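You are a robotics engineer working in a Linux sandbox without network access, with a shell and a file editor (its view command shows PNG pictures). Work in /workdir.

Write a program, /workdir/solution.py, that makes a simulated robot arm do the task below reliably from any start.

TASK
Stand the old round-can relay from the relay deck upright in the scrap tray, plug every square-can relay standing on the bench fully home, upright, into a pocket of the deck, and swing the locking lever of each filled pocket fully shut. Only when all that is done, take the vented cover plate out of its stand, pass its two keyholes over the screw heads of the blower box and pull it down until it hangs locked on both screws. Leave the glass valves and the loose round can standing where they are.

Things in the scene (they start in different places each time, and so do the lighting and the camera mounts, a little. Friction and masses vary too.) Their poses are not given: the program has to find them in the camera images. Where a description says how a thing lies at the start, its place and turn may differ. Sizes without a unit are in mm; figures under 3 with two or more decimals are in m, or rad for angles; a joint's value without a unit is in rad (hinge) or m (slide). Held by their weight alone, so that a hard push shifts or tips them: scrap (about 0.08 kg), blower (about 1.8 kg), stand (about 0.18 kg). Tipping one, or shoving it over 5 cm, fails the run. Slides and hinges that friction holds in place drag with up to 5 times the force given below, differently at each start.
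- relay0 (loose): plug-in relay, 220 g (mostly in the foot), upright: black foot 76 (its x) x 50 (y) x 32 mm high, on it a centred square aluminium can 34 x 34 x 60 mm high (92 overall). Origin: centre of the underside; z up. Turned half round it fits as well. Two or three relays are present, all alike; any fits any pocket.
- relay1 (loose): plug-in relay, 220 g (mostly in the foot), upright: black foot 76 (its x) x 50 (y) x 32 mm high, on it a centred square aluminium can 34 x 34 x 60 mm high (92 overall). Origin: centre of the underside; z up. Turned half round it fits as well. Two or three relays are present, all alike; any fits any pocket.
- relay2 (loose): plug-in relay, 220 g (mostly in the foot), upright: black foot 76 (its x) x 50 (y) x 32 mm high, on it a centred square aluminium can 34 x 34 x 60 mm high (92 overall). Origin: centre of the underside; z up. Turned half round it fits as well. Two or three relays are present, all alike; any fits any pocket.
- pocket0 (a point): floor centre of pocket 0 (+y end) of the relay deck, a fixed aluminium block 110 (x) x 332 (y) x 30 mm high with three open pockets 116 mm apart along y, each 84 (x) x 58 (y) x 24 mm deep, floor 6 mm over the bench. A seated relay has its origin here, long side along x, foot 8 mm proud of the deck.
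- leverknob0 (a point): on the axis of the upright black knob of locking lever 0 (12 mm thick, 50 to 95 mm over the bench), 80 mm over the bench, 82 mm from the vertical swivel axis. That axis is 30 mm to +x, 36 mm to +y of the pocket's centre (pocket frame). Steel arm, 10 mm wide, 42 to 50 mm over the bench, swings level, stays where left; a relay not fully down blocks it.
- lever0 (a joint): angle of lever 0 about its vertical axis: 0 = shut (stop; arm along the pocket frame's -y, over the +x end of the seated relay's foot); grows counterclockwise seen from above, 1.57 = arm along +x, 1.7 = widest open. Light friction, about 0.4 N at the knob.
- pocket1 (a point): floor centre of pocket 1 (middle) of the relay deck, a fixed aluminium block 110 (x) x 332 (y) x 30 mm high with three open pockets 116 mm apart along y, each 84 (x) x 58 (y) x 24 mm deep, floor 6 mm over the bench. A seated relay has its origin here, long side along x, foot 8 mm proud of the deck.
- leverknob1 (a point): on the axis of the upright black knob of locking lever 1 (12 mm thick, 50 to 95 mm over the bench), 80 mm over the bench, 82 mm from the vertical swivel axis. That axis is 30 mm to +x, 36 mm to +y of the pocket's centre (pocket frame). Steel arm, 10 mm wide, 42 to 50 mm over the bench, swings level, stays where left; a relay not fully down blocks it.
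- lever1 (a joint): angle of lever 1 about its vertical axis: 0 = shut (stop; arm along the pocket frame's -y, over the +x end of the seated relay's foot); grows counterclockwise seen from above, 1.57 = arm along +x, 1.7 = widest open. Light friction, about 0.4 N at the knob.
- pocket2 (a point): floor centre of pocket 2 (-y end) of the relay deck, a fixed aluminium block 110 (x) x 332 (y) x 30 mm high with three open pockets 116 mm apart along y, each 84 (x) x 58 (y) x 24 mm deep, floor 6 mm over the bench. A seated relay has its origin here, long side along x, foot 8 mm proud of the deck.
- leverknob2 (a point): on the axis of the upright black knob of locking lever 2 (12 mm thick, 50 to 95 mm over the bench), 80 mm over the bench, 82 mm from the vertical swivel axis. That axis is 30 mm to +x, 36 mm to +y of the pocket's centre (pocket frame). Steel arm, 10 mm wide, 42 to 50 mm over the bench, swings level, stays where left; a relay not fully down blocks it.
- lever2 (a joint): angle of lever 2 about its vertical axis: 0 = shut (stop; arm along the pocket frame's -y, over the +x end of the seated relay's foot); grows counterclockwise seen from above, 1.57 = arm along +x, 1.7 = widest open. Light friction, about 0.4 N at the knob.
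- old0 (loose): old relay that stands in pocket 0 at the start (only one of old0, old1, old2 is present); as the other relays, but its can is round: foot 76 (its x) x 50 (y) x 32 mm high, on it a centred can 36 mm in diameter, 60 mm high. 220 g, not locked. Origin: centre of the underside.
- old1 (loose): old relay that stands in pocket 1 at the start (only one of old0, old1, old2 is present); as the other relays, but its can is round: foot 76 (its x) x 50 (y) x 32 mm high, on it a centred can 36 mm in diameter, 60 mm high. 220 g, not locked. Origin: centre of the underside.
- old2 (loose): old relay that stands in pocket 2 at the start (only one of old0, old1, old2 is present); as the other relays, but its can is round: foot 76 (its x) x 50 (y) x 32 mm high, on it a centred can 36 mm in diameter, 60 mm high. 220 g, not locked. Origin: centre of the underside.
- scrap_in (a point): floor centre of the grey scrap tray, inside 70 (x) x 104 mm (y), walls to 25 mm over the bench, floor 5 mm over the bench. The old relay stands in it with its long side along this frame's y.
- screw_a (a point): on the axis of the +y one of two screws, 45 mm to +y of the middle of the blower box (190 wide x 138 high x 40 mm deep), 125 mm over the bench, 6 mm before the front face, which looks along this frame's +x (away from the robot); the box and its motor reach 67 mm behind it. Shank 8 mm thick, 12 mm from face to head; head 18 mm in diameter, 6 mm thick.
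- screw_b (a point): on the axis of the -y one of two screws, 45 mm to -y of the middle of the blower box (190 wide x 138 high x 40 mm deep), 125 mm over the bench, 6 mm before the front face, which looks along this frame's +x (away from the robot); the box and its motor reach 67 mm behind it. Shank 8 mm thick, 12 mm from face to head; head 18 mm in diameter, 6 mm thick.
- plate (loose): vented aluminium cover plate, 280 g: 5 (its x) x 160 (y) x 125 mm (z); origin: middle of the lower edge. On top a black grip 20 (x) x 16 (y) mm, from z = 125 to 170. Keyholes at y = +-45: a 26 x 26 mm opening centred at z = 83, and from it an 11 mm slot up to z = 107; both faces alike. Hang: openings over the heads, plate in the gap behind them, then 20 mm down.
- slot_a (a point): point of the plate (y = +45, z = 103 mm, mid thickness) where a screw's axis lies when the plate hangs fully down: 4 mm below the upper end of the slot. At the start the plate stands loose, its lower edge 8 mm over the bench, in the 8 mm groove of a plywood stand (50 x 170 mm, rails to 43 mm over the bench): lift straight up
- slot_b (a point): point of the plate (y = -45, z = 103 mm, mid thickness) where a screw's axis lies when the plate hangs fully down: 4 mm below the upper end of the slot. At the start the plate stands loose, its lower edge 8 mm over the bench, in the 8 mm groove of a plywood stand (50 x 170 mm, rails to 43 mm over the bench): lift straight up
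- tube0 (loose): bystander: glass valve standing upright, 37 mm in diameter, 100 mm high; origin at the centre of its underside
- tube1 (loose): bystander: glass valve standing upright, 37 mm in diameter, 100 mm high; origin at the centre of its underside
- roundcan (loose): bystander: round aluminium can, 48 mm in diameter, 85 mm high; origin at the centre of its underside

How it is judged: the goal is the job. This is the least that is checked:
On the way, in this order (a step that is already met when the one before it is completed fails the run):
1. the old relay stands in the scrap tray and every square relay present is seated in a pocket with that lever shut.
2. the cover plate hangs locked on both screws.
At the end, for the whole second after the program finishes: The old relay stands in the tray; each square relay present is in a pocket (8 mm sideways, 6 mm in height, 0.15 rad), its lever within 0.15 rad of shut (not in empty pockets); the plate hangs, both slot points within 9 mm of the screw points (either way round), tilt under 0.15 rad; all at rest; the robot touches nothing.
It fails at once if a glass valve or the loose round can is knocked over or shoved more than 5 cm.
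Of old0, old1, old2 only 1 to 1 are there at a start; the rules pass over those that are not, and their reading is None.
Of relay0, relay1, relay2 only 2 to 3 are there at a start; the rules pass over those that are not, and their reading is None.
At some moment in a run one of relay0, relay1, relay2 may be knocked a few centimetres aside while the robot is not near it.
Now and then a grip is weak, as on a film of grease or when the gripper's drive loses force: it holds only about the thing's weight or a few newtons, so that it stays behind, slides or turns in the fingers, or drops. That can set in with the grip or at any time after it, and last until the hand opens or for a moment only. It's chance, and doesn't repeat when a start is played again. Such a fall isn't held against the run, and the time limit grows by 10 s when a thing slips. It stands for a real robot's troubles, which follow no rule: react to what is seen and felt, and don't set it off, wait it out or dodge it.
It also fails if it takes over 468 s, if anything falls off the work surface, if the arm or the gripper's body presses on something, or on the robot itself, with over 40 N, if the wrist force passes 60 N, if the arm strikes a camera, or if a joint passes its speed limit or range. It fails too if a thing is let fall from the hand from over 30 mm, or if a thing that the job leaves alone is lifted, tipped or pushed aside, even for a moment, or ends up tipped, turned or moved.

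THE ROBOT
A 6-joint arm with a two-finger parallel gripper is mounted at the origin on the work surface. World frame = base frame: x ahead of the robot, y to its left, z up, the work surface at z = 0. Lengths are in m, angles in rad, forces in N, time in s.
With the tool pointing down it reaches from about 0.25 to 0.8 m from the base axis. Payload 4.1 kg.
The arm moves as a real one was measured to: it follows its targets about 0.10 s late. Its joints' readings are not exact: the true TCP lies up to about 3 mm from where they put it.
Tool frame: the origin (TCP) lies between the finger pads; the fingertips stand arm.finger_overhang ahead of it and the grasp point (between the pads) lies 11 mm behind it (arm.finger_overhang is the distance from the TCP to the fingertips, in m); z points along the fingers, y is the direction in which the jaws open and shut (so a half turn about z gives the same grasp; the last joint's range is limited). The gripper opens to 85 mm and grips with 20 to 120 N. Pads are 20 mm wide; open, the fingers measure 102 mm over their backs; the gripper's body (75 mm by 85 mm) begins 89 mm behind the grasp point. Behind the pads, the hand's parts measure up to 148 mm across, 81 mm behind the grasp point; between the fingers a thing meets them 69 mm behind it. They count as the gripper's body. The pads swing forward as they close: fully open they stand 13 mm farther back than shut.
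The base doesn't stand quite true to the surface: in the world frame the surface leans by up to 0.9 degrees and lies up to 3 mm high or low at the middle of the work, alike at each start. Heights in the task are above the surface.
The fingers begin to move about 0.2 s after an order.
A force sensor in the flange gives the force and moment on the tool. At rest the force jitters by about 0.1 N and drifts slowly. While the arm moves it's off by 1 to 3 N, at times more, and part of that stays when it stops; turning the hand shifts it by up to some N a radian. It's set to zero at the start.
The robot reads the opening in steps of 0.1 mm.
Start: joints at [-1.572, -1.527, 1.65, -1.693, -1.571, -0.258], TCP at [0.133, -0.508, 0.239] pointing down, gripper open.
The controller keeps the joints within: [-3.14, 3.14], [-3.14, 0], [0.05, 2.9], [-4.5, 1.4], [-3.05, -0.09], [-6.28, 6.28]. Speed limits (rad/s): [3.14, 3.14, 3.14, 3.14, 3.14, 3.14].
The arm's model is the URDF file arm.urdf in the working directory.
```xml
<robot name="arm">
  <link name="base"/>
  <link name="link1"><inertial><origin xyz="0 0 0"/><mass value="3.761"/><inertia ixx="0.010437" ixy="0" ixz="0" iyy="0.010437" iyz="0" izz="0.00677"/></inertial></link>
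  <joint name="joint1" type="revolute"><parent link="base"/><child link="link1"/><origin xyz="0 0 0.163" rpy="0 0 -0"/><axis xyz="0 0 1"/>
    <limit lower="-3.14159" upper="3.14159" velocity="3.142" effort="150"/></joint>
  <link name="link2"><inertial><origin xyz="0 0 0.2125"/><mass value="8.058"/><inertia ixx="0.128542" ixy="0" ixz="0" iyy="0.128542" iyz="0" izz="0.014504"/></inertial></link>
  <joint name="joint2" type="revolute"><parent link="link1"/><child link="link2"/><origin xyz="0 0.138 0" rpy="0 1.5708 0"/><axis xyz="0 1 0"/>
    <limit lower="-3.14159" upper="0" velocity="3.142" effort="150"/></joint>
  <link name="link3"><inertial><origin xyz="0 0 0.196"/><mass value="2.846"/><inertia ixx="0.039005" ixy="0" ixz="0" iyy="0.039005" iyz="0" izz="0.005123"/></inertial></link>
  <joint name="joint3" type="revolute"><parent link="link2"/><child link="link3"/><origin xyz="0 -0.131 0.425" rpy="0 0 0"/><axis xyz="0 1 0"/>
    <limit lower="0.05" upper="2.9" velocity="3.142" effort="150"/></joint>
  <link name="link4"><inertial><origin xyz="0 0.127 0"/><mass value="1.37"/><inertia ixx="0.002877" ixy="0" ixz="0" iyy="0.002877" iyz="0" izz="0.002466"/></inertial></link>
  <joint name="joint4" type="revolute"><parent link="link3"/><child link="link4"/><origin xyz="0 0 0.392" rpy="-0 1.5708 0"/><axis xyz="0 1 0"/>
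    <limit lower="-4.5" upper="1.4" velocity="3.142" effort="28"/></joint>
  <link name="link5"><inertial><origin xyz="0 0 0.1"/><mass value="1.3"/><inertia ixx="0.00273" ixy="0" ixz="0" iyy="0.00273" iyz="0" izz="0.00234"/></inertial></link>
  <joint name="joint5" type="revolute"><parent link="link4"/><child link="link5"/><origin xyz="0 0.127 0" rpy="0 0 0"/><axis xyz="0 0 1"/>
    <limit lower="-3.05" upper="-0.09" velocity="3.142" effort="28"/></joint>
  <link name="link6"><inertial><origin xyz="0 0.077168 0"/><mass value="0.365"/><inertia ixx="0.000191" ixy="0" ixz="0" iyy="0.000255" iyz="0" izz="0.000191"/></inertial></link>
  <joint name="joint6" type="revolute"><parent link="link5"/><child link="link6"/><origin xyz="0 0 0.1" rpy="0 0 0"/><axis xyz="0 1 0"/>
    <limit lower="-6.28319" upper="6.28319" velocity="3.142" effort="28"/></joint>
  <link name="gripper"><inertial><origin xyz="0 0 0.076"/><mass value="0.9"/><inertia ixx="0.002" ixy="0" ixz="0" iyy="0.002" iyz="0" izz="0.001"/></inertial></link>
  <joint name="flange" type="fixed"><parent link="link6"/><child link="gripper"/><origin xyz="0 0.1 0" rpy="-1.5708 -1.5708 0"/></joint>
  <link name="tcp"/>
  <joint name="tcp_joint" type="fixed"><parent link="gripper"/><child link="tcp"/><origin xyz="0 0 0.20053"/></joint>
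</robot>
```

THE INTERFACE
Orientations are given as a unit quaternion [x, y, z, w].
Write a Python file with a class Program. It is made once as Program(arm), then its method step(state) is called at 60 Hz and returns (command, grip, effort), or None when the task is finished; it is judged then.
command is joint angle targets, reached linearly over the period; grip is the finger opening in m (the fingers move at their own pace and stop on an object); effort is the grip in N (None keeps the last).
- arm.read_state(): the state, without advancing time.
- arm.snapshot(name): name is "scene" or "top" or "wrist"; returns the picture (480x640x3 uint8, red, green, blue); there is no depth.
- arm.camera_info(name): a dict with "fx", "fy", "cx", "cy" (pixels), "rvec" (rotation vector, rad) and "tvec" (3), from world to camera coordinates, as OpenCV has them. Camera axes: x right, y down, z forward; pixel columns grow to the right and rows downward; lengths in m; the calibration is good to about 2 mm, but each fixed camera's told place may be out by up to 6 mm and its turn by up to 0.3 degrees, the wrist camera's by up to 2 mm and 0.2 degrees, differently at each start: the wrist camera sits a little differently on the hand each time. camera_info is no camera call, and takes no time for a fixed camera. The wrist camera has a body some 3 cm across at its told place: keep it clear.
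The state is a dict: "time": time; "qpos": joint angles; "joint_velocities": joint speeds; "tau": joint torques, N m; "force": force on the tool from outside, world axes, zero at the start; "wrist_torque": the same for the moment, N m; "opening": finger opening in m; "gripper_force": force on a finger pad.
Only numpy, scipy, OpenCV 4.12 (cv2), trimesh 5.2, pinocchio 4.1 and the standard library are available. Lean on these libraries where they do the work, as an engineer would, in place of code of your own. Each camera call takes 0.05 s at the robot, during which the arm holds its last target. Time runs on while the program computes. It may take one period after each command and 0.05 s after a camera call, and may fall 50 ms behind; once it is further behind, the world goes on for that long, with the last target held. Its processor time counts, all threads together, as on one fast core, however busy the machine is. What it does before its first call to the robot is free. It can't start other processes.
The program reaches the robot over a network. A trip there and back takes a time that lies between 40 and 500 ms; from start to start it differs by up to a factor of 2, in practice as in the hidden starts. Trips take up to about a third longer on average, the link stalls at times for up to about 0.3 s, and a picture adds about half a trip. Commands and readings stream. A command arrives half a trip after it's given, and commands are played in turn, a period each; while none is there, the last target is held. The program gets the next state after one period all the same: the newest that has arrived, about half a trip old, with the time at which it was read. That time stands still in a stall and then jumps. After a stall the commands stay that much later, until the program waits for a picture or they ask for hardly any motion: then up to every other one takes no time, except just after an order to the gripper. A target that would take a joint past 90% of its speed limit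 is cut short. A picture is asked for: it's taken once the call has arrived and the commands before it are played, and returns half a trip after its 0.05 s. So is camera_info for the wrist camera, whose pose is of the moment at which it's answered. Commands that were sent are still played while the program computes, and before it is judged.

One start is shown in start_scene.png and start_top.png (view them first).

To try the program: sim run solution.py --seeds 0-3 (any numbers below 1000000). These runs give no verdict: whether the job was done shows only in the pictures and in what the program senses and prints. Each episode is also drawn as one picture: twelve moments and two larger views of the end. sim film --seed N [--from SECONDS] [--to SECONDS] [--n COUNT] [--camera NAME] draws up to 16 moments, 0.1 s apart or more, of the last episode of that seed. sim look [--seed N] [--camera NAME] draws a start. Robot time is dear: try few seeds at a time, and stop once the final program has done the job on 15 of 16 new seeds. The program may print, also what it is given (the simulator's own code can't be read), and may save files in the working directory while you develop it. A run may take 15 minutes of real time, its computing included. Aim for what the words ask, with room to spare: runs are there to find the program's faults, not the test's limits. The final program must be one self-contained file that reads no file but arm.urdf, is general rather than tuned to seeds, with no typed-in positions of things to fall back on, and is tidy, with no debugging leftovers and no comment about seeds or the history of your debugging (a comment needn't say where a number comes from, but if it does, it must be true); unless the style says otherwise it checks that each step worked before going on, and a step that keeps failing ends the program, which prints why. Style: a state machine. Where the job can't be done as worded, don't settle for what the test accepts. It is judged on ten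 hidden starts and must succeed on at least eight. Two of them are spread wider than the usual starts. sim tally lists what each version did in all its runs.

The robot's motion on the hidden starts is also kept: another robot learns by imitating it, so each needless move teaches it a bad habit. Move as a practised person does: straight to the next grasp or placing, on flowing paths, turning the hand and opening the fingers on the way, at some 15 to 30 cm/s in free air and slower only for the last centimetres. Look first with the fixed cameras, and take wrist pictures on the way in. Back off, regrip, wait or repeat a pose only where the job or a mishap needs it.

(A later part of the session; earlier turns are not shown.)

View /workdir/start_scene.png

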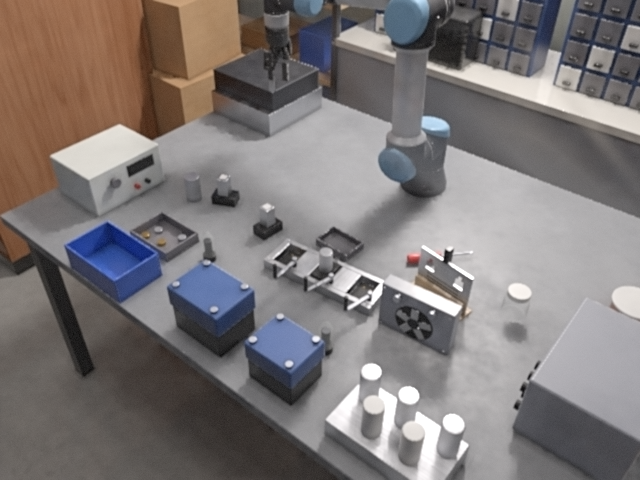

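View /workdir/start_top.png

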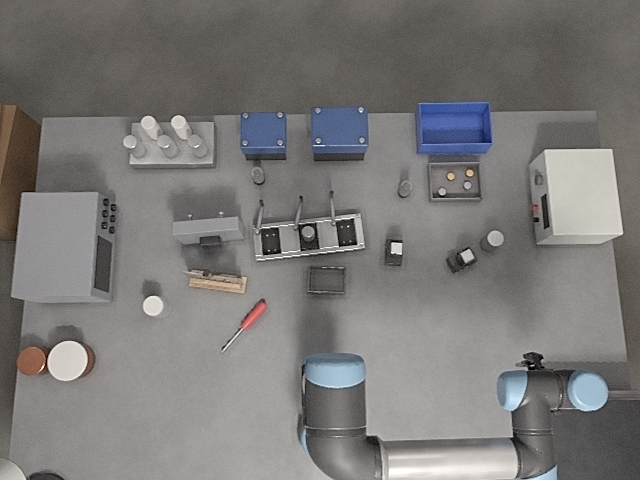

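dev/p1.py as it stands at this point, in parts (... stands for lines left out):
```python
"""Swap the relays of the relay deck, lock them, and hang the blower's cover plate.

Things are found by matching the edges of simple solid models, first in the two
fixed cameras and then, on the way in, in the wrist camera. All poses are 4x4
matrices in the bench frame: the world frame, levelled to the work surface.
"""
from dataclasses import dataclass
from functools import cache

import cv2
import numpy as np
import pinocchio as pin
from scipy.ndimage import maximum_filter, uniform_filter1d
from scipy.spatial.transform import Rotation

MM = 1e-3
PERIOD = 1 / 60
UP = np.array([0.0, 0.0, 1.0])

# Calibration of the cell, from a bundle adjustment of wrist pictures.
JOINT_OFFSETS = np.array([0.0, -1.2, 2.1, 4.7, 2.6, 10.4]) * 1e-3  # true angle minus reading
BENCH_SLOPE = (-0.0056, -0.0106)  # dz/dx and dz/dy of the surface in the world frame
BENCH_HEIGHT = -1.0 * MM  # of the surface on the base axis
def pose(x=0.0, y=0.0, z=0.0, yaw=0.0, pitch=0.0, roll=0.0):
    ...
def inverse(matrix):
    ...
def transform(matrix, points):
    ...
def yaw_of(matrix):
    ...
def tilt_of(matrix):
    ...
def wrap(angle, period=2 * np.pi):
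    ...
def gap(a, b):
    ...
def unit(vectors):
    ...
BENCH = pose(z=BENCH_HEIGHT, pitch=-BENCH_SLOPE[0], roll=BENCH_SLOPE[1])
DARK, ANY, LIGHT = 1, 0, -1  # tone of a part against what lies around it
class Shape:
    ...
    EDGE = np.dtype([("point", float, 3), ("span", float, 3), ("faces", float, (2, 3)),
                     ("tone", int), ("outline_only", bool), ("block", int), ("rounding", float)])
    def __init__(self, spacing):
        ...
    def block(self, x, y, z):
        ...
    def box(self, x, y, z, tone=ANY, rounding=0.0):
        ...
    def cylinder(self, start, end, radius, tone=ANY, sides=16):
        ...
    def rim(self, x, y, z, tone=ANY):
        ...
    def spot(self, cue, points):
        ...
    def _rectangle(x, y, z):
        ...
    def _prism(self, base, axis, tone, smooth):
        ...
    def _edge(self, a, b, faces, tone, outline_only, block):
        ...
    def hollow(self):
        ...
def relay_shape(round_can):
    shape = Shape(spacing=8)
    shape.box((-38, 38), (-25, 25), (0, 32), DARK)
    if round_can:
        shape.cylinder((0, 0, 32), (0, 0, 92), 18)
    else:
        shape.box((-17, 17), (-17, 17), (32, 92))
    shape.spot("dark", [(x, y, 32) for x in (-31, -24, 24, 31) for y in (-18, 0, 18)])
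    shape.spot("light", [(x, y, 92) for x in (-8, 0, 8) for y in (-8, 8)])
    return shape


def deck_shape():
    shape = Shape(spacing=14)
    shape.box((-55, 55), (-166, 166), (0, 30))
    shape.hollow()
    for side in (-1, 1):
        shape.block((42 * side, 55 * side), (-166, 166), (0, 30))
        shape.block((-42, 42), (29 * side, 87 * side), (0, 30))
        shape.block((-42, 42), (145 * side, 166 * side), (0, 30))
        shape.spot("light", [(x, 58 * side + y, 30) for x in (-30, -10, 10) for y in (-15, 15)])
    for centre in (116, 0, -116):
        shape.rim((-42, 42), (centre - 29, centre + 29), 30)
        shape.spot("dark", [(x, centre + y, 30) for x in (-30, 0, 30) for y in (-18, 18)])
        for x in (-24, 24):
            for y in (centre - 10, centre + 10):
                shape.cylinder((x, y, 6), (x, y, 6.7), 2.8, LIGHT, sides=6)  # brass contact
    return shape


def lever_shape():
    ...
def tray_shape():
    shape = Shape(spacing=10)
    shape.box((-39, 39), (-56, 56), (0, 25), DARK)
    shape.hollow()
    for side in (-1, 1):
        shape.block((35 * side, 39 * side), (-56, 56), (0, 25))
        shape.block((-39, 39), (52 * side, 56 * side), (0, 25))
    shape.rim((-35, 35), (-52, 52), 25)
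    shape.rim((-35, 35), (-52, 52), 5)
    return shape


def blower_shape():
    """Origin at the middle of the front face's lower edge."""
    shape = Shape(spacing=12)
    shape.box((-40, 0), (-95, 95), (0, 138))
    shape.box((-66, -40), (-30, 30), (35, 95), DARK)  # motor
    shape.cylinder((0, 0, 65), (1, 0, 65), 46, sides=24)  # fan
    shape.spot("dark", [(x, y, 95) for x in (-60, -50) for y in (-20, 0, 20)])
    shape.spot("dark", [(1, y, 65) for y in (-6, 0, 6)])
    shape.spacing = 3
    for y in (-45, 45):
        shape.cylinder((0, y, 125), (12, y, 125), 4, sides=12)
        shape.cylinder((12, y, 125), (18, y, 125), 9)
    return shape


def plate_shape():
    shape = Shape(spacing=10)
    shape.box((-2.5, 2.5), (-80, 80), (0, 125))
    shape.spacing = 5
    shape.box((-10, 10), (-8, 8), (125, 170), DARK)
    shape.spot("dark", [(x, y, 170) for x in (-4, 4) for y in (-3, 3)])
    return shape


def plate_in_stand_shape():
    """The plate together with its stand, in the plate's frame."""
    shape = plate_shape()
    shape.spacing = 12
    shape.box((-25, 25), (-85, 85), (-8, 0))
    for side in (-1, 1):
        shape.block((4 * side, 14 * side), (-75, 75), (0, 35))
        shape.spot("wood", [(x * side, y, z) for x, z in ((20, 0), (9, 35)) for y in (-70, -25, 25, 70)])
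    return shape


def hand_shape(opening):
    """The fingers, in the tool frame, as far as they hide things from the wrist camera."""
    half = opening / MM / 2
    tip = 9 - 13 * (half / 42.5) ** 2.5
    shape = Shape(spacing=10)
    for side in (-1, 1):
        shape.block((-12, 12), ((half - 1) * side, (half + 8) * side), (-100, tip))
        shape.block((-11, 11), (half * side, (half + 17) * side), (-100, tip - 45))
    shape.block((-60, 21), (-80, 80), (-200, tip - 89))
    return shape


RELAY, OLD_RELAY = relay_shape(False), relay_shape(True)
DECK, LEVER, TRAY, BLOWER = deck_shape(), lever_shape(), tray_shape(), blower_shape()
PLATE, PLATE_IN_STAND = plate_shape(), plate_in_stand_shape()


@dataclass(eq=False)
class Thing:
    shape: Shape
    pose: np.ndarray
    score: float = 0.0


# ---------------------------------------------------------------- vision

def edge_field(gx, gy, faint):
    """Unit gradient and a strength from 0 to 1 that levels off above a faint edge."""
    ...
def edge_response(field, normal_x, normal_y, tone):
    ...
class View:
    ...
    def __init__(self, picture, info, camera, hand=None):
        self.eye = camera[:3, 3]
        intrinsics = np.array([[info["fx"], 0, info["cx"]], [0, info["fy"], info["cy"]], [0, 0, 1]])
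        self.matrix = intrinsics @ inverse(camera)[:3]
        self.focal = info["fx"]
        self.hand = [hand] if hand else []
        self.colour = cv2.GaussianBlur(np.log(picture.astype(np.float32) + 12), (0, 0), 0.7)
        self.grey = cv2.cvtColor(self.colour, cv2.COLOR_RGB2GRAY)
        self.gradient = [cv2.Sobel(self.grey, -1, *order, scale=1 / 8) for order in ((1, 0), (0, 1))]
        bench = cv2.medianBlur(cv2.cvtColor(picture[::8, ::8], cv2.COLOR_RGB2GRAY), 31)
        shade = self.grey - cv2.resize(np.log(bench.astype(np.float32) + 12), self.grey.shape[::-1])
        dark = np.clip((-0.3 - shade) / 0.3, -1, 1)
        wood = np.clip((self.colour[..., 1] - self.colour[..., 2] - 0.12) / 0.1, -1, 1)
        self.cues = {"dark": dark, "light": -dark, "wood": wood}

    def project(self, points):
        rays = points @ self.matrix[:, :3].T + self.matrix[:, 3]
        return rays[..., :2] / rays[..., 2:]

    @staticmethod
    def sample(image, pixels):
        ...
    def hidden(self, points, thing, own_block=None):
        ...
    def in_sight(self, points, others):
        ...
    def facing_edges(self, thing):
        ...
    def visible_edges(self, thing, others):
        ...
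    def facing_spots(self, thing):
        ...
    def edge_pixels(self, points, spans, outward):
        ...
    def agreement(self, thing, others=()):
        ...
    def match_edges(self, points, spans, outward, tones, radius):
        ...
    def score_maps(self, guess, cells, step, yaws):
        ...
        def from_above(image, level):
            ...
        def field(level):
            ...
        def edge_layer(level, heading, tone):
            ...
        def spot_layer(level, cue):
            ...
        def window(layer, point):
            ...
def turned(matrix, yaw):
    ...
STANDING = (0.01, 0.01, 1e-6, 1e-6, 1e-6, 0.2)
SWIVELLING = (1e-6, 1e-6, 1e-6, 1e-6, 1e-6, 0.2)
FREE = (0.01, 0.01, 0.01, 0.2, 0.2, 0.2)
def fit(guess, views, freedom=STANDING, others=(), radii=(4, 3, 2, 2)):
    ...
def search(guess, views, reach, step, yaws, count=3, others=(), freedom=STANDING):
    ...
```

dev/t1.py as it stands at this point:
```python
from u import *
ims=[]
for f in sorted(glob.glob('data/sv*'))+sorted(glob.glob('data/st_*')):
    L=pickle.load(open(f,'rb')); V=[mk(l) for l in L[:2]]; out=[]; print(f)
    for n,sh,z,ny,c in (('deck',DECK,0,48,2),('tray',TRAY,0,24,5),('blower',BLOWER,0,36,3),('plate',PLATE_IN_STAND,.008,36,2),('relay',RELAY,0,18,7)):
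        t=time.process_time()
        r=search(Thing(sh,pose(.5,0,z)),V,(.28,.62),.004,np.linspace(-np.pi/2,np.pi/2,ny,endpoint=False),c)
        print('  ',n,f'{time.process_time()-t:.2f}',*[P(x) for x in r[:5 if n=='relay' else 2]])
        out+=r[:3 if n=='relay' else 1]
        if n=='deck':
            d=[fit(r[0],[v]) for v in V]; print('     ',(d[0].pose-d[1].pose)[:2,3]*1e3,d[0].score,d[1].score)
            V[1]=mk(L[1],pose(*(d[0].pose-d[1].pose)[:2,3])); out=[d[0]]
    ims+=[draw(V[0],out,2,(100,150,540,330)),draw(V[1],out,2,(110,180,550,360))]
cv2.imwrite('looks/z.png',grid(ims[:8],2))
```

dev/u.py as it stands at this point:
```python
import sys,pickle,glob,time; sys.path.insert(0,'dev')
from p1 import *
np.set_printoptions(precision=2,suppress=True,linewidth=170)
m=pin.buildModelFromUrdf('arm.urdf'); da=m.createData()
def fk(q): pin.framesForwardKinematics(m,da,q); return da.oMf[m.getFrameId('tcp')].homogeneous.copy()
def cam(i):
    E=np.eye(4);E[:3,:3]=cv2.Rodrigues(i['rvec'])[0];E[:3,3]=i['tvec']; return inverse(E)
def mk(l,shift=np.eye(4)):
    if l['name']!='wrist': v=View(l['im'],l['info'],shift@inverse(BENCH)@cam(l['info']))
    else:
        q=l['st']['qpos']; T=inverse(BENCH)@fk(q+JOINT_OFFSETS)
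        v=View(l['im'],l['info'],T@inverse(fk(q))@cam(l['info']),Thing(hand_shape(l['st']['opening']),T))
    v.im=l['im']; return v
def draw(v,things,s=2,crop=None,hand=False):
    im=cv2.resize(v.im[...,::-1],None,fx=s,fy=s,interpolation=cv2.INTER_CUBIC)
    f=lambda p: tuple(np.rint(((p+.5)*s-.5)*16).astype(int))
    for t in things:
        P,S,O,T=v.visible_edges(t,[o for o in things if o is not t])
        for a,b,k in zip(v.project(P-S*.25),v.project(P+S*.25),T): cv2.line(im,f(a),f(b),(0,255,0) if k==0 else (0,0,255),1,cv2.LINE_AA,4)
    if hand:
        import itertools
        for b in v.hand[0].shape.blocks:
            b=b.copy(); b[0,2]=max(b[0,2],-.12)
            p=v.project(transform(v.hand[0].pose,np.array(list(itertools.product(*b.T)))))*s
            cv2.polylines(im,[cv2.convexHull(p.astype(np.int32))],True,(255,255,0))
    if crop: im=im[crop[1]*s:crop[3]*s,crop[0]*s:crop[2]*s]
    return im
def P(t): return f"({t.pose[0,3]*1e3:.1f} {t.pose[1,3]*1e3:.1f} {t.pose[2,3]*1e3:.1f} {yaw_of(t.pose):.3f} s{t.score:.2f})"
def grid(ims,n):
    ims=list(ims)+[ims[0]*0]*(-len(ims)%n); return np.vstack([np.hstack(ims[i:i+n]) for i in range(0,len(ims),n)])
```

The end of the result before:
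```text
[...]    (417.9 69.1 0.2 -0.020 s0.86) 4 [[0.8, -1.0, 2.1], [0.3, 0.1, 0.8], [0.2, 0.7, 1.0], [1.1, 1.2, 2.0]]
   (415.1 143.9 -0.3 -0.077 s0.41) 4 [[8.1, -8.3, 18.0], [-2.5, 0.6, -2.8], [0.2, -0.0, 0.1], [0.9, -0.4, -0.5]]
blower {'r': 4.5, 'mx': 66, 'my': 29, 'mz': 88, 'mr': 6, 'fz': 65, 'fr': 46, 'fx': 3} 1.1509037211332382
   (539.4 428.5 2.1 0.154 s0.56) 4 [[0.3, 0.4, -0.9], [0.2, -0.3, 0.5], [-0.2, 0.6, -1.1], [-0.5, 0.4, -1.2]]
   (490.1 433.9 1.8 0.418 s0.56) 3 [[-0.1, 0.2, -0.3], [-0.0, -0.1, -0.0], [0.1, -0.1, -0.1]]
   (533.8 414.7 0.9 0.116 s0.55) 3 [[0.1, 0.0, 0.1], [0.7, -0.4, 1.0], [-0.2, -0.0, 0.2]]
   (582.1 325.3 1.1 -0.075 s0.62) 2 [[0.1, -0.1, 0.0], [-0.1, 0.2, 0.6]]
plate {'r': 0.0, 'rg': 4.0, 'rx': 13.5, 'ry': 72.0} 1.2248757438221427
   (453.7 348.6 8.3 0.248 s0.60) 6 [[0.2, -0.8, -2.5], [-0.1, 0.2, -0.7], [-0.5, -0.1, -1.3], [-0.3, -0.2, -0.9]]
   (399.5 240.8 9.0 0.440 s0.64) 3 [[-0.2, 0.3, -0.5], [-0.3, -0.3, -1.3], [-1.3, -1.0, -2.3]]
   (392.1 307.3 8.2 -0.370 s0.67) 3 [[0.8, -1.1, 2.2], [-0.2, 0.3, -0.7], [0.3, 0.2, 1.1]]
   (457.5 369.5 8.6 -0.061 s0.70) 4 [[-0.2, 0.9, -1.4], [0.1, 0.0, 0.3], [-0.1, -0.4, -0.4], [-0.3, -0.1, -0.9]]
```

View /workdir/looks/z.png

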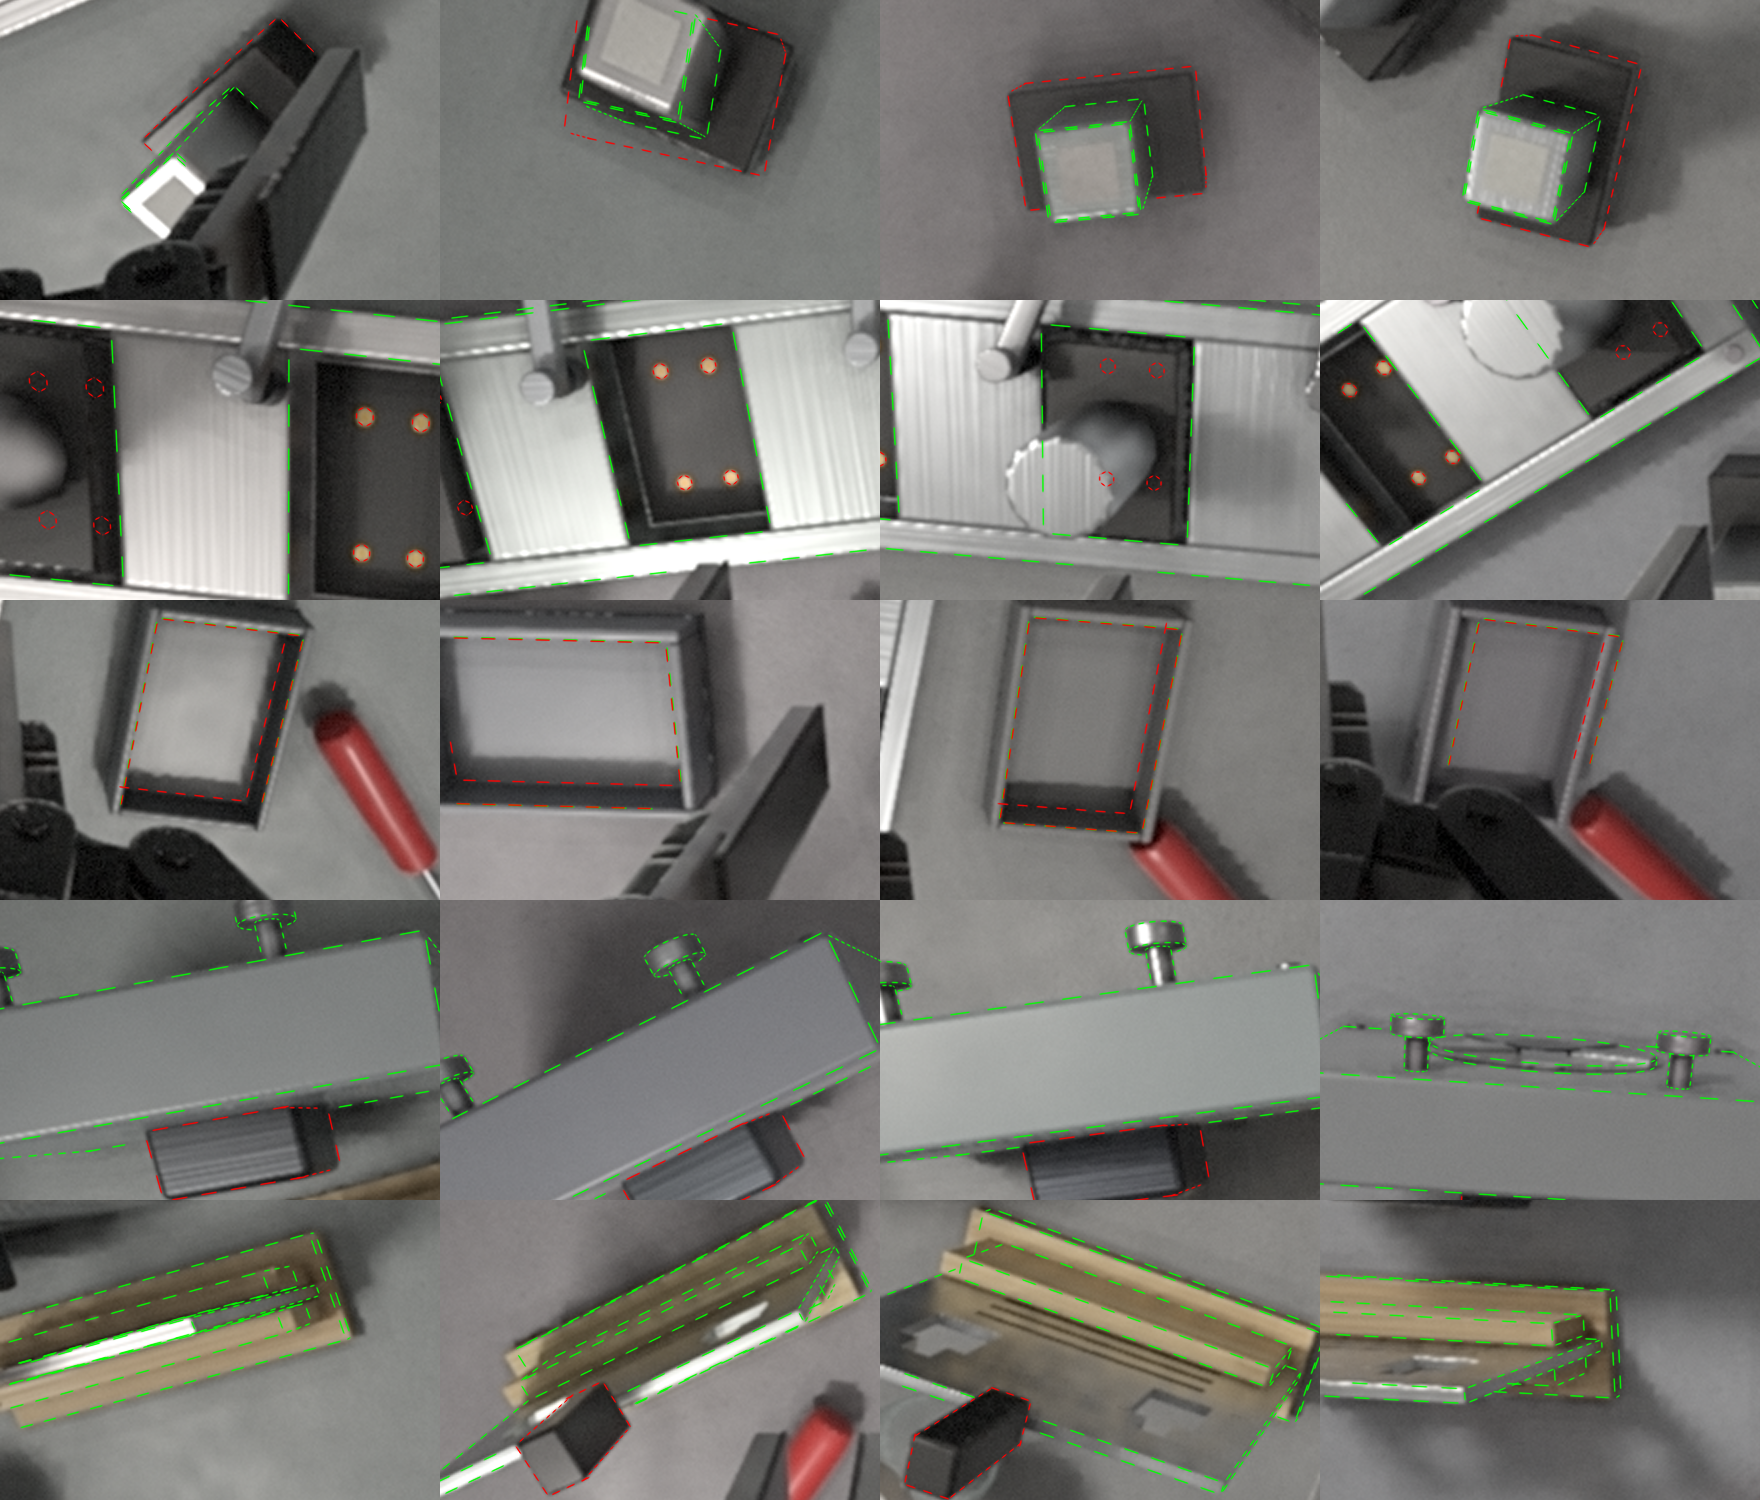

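```bash
cd /workdir; cat > dev/ed.py <<'E'
class Ed:
    def __init__(s,f): s.f=f; s.s=open(f).read()
    def __call__(s,a,b):
        assert s.s.count(a)==1,(s.s.count(a),a)
        s.s=s.s.replace(a,b); s.save()
    def cut(s,a,b,new):
        i=s.s.index(a); j=s.s.index(b,i) if b else len(s.s); s.s=s.s[:i]+new+s.s[j:]; s.save()
    def save(s): open(s.f,'w').write(s.s)
E
cp dev/p1.py solution.py; python3 - <<'E'
import sys; sys.path.insert(0,'dev')
from ed import Ed
R=Ed('solution.py')
R("(0, 32), DARK)","(0, 32), DARK, rounding=2.5)")
R("(-17, 17), (32, 92))\n","(-17, 17), (32, 92), rounding=3)\n        shape.rim((-11, 11), (-11, 11), 92.3)  # label\n")
R("(-166, 166), (0, 30))\n    shape.hollow","(-166, 166), (0, 30), rounding=1)\n    shape.hollow")
R("(x, y, 6), (x, y, 6.7), 2.8","(x, y, 7.6), (x, y, 8), 3.2")
R("(0, 25), DARK)","(0, 25), rounding=1)")
R("(-52, 52), 25)","(-52, 52), 25, DARK)");R("(-52, 52), 5)\n","(-52, 52), 5, LIGHT)\n    shape.spot(\"light\", [(x, y, 5) for x in (-12, 12) for y in (-28, 0, 28)])\n")
R("(0, 138))","(0, 138), rounding=3.5)")
R("(-30, 30), (35, 95), DARK)","(-29, 29), (30, 88), DARK, rounding=5)")
R("(1, 0, 65), 46","(3, 0, 65), 46");R("(x, y, 95) for x in (-60","(x, y, 88) for x in (-60");R("(1, y, 65)","(3, y, 65)")
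R("(125, 170), DARK)","(125, 170), DARK, rounding=3)")
R("shape.block((4 * side, 14 * side), (-75, 75), (0, 35))","shape.box((4 * side, 14 * side), (-72, 72), (0, 35))")
R("(-70, -25, 25, 70)","(-65, -25, 25, 65)")
R("""    shape.spacing = 5
""","""    shape.spacing = 5
    keyhole = [(-13, 70), (13, 70), (13, 96), (5.5, 96), (5.5, 107), (-5.5, 107), (-5.5, 96), (-13, 96)]
    for side in (-1, 1):
        for centre in (-45, 45):
            shape.outline([(2.5 * side, centre + y, z) for y, z in keyhole], (side, 0, 0))
""")
R.cut("    def rim(","    def spot(",'''    def outline(self, corners, normal, tone=ANY):
        """A polygon on a face, counterclockwise about that face's normal."""
        corners, normal = np.array(corners, float), np.array(normal)
        for a, b in zip(corners, np.roll(corners, -1, axis=0)):
            leaning_out = normal + 0.01 * unit(np.cross(b - a, normal))
            self._edge(a, b, (leaning_out, -normal), tone, False, -1)

    def rim(self, x, y, z, tone=ANY):
        self.outline(self._rectangle(x, y, z), UP, tone)

''')
R("""def plate_in_stand_shape():
    \"\"\"The plate together with its stand, in the plate's frame.\"\"\"
    shape = plate_shape()
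""","""def add_stand(shape):
    \"\"\"The stand, in the frame of the plate that stands in it.\"\"\"
""")
R("PLATE, PLATE_IN_STAND = plate_shape(), plate_in_stand_shape()","PLATE, STAND, PLATE_IN_STAND = plate_shape(), add_stand(Shape(spacing=12)), add_stand(plate_shape())")
R("""    score: float = 0.0
""",'''    score: float = 0.0

    def covers(self, point, margin=0.0):
        """Whether a point lies over or under the thing's footprint."""
        local, extent = transform(inverse(self.pose), point)[:2], self.shape.blocks[..., :2]
        return bool(((local > extent.min((0, 1)) - margin) & (local < extent.max((0, 1)) + margin)).all())
''')
R.cut("def fit(",None,'''def fit(guess, view, freedom=STANDING, others=(), radii=(4, 3, 2, 2)):
    """Pull a guess onto the picture's edges that lie within the radii, in pixels, of its own."""
    thing = Thing(guess.shape, guess.pose)
    prior = np.diag(1 / np.square(freedom))
    for radius in radii:
        edges = view.visible_edges(thing, others)
        if len(edges[0]) < 8:
            return thing
        offsets, weights, gain = view.match_edges(*edges, radius)
        gain = gain @ thing.pose[:3, :3]
        jacobian = np.hstack([gain, np.cross(transform(inverse(thing.pose), edges[0]), gain)])
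        strayed = pin.log6(inverse(guess.pose) @ thing.pose).vector
        change = np.zeros(6)
        for scale in radius * np.array([1, 0.5, 0.3, 0.3]):
            weighted = jacobian.T * weights / (1 + ((offsets - jacobian @ change) / scale) ** 2)
            change = np.linalg.solve(weighted @ jacobian + prior, weighted @ offsets - prior @ strayed)
        thing.pose = thing.pose @ pin.exp6(change).homogeneous
    thing.score = view.agreement(thing, others)
    return thing


def best_of(things):
    return max(things, key=lambda thing: thing.score)


def search(guess, views, reach, step, yaws, count=3, others=(), avoid=()):
    """The best fits, best first, among level shifts and turns of a guess.

    The pose comes from the first view and the score from all, since cameras disagree a little.
    `others` may hide the thing; it does not stand on any of `avoid`.
    """
    cells = np.ceil(np.broadcast_to(reach, 2) / step).astype(int)
    maps = views[0].score_maps(guess, cells, step, yaws)
    for view in views[1:]:
        maps += [cv2.dilate(layer, None) for layer in view.score_maps(guess, cells, step, yaws)]
    best = maps.max(0)
    rows, columns = np.nonzero(best == cv2.dilate(best, None, iterations=2))
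    found = []
    for i in np.argsort(-best[rows, columns]):
        shift = (np.array([columns[i], rows[i]]) - cells) * step
        start = pose(*shift) @ turned(guess.pose, yaws[maps[:, rows[i], columns[i]].argmax()])
        if any(thing.covers(start[:3, 3], 0.01) for thing in avoid):
            continue
        thing = fit(Thing(guess.shape, start), views[0], others=others)
        confirmed = [fit(thing, view, others=others, radii=(3, 2)).score for view in views[1:]]
        thing.score = np.mean([thing.score, *confirmed])
        found.append(thing)
        if len(found) == count:
            break
    return sorted(found, key=lambda thing: -thing.score)


def refine(guess, view, reach=0.016, turn=0.1, others=()):
    """The best fit near a guess."""
    step = max(2 * MM, np.linalg.norm(view.eye - guess.pose[:3, 3]) / view.focal)
    radius = np.linalg.norm(guess.shape.edges["point"][:, :2], axis=1).max()
    yaws = np.linspace(-turn, turn, 2 * int(np.ceil(turn * radius / step / 1.5)) + 1)
    return search(guess, [view], reach, step, yaws, others=others)[0]


def scan_bench(shape, views, count, height=0.0, turns=36, avoid=()):
    """Search all that the arm can reach ahead of it for a thing whose +x looks away from it."""
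    yaws = np.linspace(-np.pi / 2, np.pi / 2, turns, endpoint=False)
    return search(Thing(shape, pose(0.5, 0, height)), views, (0.28, 0.64), 4 * MM, yaws, count, avoid, avoid)


# ---------------------------------------------------------------- motion

FAST, CAREFUL, CREEP = 0.28, 0.07, 0.025  # m/s
ACCELERATION = 0.9  # m/s^2
TURN_RADIUS = 0.14  # m of path that a turn of one radian counts as
DOWN = pose(roll=np.pi)  # the tool pointing down, with the wrist camera towards +x
STOP_TICKS = 6


@dataclass
class Leg:
    """A straight piece of a path; its end is rounded off, over `blend`, into the next."""
    goal: np.ndarray
    speed: float = FAST
    blend: float = 0.05


def raised(matrix, height):
    return pose(z=height) @ matrix


def at_height(matrix, height):
    return raised(matrix, height - matrix[2, 3])


def plan_path(start, legs):
    """Tool poses, one per period, along legs with rounded corners, from rest to rest."""
    tools = [start] + [leg.goal for leg in legs]
    angles = np.unwrap([pin.rpy.matrixToRpy((tool @ DOWN)[:3, :3])[::-1] for tool in tools], axis=0)
    corners = np.hstack([[tool[:3, 3] for tool in tools], angles * TURN_RADIUS])
    runs = np.diff(corners, axis=0)
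    lengths, headings = np.linalg.norm(runs, axis=1), unit(runs)
    points, limits = [corners[0]], [legs[0].speed]
    for i, leg in enumerate(legs):
        corner, last = corners[i + 1], i == len(legs) - 1
        left = np.linalg.norm(corner - points[-1])
        blend = 0 if last else min(leg.blend, left, 0.7 * lengths[i + 1])
        points += list(np.linspace(points[-1], corner - blend * headings[i], int((left - blend) / MM) + 3)[1:])
        if blend > 0:
            t = np.linspace(0, 1, int(2 * blend / MM) + 3)[1:, None]
            points += list(corner + blend * (t ** 2 * headings[i + 1] - (1 - t) ** 2 * headings[i]))
        limits += [leg.speed] * (len(points) - len(limits))
    distinct = np.r_[True, np.linalg.norm(np.diff(points, axis=0), axis=1) > 1e-7]
    points, speeds = np.array(points)[distinct], np.array(limits)[distinct]
    if len(points) < 3:
        return [tools[-1]]
    steps = np.linalg.norm(np.diff(points, axis=0), axis=1)
    bends = np.linalg.norm(np.diff(unit(np.diff(points, axis=0)), axis=0), axis=1) + 1e-9
    speeds[1:-1] = np.minimum(speeds[1:-1], np.sqrt(0.75 * ACCELERATION * (steps[1:] + steps[:-1]) / bends))
    speeds[[0, -1]] = 0
    gained = 2 * ACCELERATION * np.r_[0, np.cumsum(steps)]
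    speeds = np.sqrt(np.maximum(0, np.minimum(
        gained + np.minimum.accumulate(speeds ** 2 - gained),
        np.minimum.accumulate((speeds ** 2 + gained)[::-1])[::-1] - gained)))
    times = np.r_[0, np.cumsum(2 * steps / (speeds[1:] + speeds[:-1]))]
    ticks = np.arange(-2, times[-1] / PERIOD + 4) * PERIOD
    path = uniform_filter1d([np.interp(ticks, times, column) for column in points.T], 7, mode="nearest").T
    return [pose(*row[:3], *row[3:] / TURN_RADIUS) for row in path]


class Failure(Exception):
    """The job cannot go on."""


class Robot:
    """Arm, hand and cameras. Methods that take time are generators that yield once per period."""

    def __init__(self, arm):
        self.arm = arm
        self.model = pin.buildModelFromUrdf("arm.urdf")
        self.data = self.model.createData()
        self.tcp = self.model.getFrameId("tcp")
        self.readings = deque(maxlen=5)
        self.sense(arm.read_state())
        self.joints = np.array(self.state["qpos"])
        self.tool = self.tool_pose(self.joints)
        self.grip, self.effort = 0.085, 25.0
        self.cameras = {name: arm.camera_info(name) for name in ("top", "scene", "wrist")}
        self.mount = inverse(self.forward(self.joints)) @ self.told_pose("wrist")

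    def sense(self, state):
        self.state = state
        self.readings.append(state)

    @property
    def force(self):
        return np.mean([reading["force"] for reading in self.readings], axis=0)

    @property
    def opening(self):
        return self.state["opening"]

    def forward(self, joints):
        pin.framesForwardKinematics(self.model, self.data, joints)
        return self.data.oMf[self.tcp].homogeneous

    def tool_pose(self, joints):
        return inverse(BENCH) @ self.forward(joints + JOINT_OFFSETS)

    def solve(self, tool, joints):
        """Joint targets, near the given ones, for a tool pose."""
        for _ in range(12):
            error = pin.log6(inverse(self.tool_pose(joints)) @ tool).vector
            if np.abs(error).max() < 2e-5:
                inside = (joints > self.model.lowerPositionLimit + 0.03) & (joints < self.model.upperPositionLimit - 0.03)
                return joints if inside.all() else None
            jacobian = pin.computeFrameJacobian(self.model, self.data, joints + JOINT_OFFSETS, self.tcp)
            joints = joints + np.clip(np.linalg.solve(jacobian, error), -0.4, 0.4)
        return None

    def aim(self, tool):
        joints = self.solve(tool, self.joints)
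        if joints is None:
            raise Failure(f"the point {tool[:3, 3].round(3)} is out of reach")
        self.joints, self.tool = joints, tool

    def move(self, *legs, until=None):
        """Follow legs. Brakes and returns True as soon as `until` holds."""
        path = plan_path(self.tool, legs)
        for tool in path:
            stride = pin.log6(inverse(self.tool) @ tool).vector
            self.aim(tool)
            yield
            if until and until():
                for share in np.linspace(1, 0, STOP_TICKS)[1:]:
                    self.aim(self.tool @ pin.exp6(share * stride).homogeneous)
                    yield
                return True
        return False

    def wait(self, seconds, until=None):
        for _ in range(round(seconds / PERIOD)):
            yield
            if until and until():
                return True
        return False

    def arrived(self):
        """Whether the readings, which come late, have caught up with the commands."""
        return np.abs(self.state["qpos"] - self.joints).max() < 6e-4

    def close_on(self, width):
        """Close the fingers; returns whether they hold something of this width."""
        def pressing():
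            openings = [reading["opening"] for reading in self.readings]
            fresh = self.state["time"] > self.readings[0]["time"]
            return fresh and np.ptp(openings) < 0.4 * MM and self.opening < width + 3 * MM

        self.grip = 0.0
        yield from self.wait(2.5, pressing)
        return abs(self.opening - width) < 3 * MM

    def release(self, opening):
        free = min(self.opening + 3 * MM, opening - MM)
        self.grip = opening
        if not (yield from self.wait(3, lambda: self.opening > free)):
            raise Failure("the fingers do not open")

    def told_pose(self, name):
        camera = pose(*self.cameras[name]["tvec"])
        camera[:3, :3] = pin.exp3(np.asarray(self.cameras[name]["rvec"], float))
        return inverse(camera)

    def fixed_view(self, name, correction):
        return View(self.arm.snapshot(name), self.cameras[name], correction @ inverse(BENCH) @ self.told_pose(name))

    def wrist_view(self):
        yield from self.wait(0.1)
        picture = self.arm.snapshot("wrist")
        self.readings.clear()
        self.sense(self.arm.read_state())
        tool = self.tool_pose(self.state["qpos"])
        return View(picture, self.cameras["wrist"], tool @ self.mount, Thing(hand_shape(self.opening), tool))
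''')
R("from dataclasses","from collections import Counter, deque\nfrom dataclasses")
R("maximum_filter, ","");R("from scipy.spatial.transform import Rotation\n","")
R('''        self.eye = camera[:3, 3]
        intrinsics''','''        self.eye = camera[:3, 3].copy()
        intrinsics''')
R('''    def project(self''','''    def shift(self, correction):
        """Move the camera, as a correction of its calibration."""
        self.eye, self.matrix = transform(correction, self.eye), self.matrix @ inverse(correction)

    def project(self''')
E
sed -i "s/from p1 import \*/sys.path.insert(0,'.')\nfrom solution import */" dev/u.py
cat > dev/t1.py <<'E'
from u import *
cv2.setNumThreads(1)
ims=[]
for f in sorted(glob.glob('data/sv*'))+sorted(glob.glob('data/st_*')):
    L=pickle.load(open(f,'rb')); t=time.process_time(); V=[mk(l) for l in L[:2]]
    d=scan_bench(DECK,V[:1],2,turns=60); deck=d[0]; e=refine(deck,V[1],.03,.02); V[1].shift(pose(*(deck.pose-e.pose)[:2,3]))
    pl=scan_bench(PLATE_IN_STAND,V[:1],2,.008,avoid=[deck]); b=scan_bench(BLOWER,V,3,avoid=[deck]); r=scan_bench(RELAY,V,6,turns=24,avoid=[deck,b[0]]); tr=scan_bench(TRAY,V,4,avoid=[deck,b[0],pl[0]])
    print(f[-9:],f'{time.process_time()-t:.2f}',(deck.pose-e.pose)[:2,3]*1e3,*[n+str(np.array([x.score for x in a])) for n,a in zip('dpbtr',(d,pl,b,tr,r))],np.array([gap(a[0].pose,a[1].pose) for a in (pl,b,tr)]))
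    ims+=[draw(V[0],[deck,pl[0],b[0],tr[0]]+[x for x in r if x.score>.5],1,(100,150,540,330))]
cv2.imwrite('looks/z.png',grid(ims,4))
E
OMP_NUM_THREADS=1 python3 dev/t1.py
```

View /workdir/looks/z.png

```text
a/sv0.pkl 1.45 [15.38  0.75] d[0.81 0.47] p[0.45 0.34] b[0.59 0.31 0.22] t[0.57 0.52 0.48 0.34] r[0.71 0.7  0.31 0.25 0.23 0.22] [0.01 0.21 0.66]
a/sv1.pkl 1.28 [-13.22   5.75] d[0.74 0.54] p[0.46 0.11] b[0.5  0.33 0.19] t[0.6  0.58 0.53 0.52] r[0.73 0.72 0.7  0.27 0.24 0.22] [0.05 0.82 0.53]
a/sv2.pkl 1.28 [ 5.14 -8.82] d[0.79 0.46] p[0.39 0.24] b[0.39 0.32 0.27] t[0.64 0.5  0.46 0.43] r[0.69 0.66 0.3  0.26 0.2  0.15] [0.05 0.03 0.61]
a/sv3.pkl 1.31 [-1.52 -4.31] d[0.75 0.51] p[0.51 0.15] b[0.58 0.19 0.12] t[0.6  0.54 0.49 0.44] r[0.71 0.69 0.23 0.23 0.23 0.13] [0.05 0.04 0.67]
73671.pkl 1.28 [-7.29 -3.09] d[0.78 0.45] p[0.45 0.26] b[0.61 0.27 0.16] t[0.6  0.58 0.55 0.52] r[0.71 0.71 0.61 0.26 0.22 0.19] [0.01 0.06 0.62]
02199.pkl 1.40 [-0.9   1.72] d[0.8  0.55] p[0.45 0.24] b[0.53 0.36 0.34] t[0.54 0.53 0.49 0.49] r[0.7  0.67 0.63 0.28 0.26 0.23] [0.04 0.04 0.08]
90081.pkl 1.25 [-0.19  5.26] d[0.79 0.54] p[0.44 0.18] b[0.57 0.32 0.31] t[0.56 0.52 0.5  0.49] r[0.72 0.69 0.3  0.23 0.19 0.13] [0.09 0.05 0.56]
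19624.pkl 1.29 [ 9.33 -4.31] d[0.77 0.56] p[0.45 0.12] b[0.57 0.22 0.19] t[0.59 0.46 0.45 0.36] r[0.7  0.69 0.67 0.35 0.29 0.2 ] [0.88 0.04 0.82]
03595.pkl 1.26 [-5.94 -3.38] d[0.8  0.45] p[0.54 0.02] b[0.57 0.32 0.15] t[0.67 0.57 0.51 0.46] r[0.67 0.57 0.25 0.25 0.24 0.21] [0.38 0.62 0.61]
91743.pkl 1.31 [ 5.06 -7.38] d[0.78 0.5 ] p[0.43 0.41] b[0.6  0.34 0.17] t[0.62 0.54 0.5  0.48] r[0.73 0.73 0.7  0.33 0.33 0.29] [0.02 0.05 0.63]
57578.pkl 1.27 [-4.66  4.84] d[0.76 0.5 ] p[0.42 0.2 ] b[0.64 0.39 0.36] t[0.56 0.46 0.45 0.44] r[0.72 0.57 0.33 0.31 0.29 0.23] [0.04 0.05 0.02]
78865.pkl 1.26 [-4.95 -7.04] d[0.83 0.56] p[0.34 0.17] b[0.6  0.26 0.2 ] t[0.6  0.53 0.52 0.51] r[0.73 0.67 0.66 0.31 0.25 0.24] [0.05 0.04 0.53]
10859.pkl 1.29 [-6.56 -0.05] d[0.76 0.52] p[0.39 0.14] b[0.56 0.22 0.19] t[0.52 0.5  0.5  0.42] r[0.67 0.57 0.54 0.36 0.34 0.32] [0.03 0.68 0.53]
08571.pkl 1.29 [6.97 0.84] d[0.77 0.54] p[0.27 0.  ] b[0.42 0.28 0.17] t[0.54 0.51 0.49 0.41] r[0.72 0.68 0.65 0.28 0.21 0.19] [0.09 0.08 0.62]
65435.pkl 1.30 [-7.26 -1.89] d[0.78 0.54] p[0.38 0.27] b[0.53 0.25 0.17] t[0.57 0.5  0.5  0.47] r[0.68 0.64 0.61 0.27 0.23 0.2 ] [0.02 0.05 0.05]
72351.pkl 1.31 [-5.88 -3.69] d[0.7  0.44] p[0.33 0.17] b[0.54 0.29 0.26] t[0.59 0.58 0.57 0.55] r[0.67 0.6  0.55 0.29 0.26 0.21] [0.09 0.51 0.61]
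83794.pkl 1.28 [-15.17   6.78] d[0.76 0.56] p[0.33 0.11] b[0.53 0.27 0.26] t[0.6  0.51 0.41 0.35] r[0.77 0.72 0.69 0.33 0.24 0.12] [0.1  0.27 0.61]
38816.pkl 1.28 [ -9.4  -19.08] d[0.79 0.57] p[0.45 0.04] b[0.52 0.34 0.33] t[0.54 0.48 0.47 0.45] r[0.72 0.71 0.26 0.2  0.19 0.14] [0.38 0.84 0.01]
93528.pkl 1.28 [-4.83 -6.9 ] d[0.77 0.51] p[0.45 0.3 ] b[0.59 0.3  0.2 ] t[0.64 0.59 0.55 0.48] r[0.69 0.66 0.2  0.07 0.05 0.05] [0.02 0.04 0.59]
31559.pkl 1.29 [8.68 7.41] d[0.78 0.53] p[0.51 0.03] b[0.56 0.21 0.01] t[0.56 0.53 0.52 0.48] r[0.61 0.53 0.3  0.27 0.24 0.19] [0.97 1.09 0.67]
```

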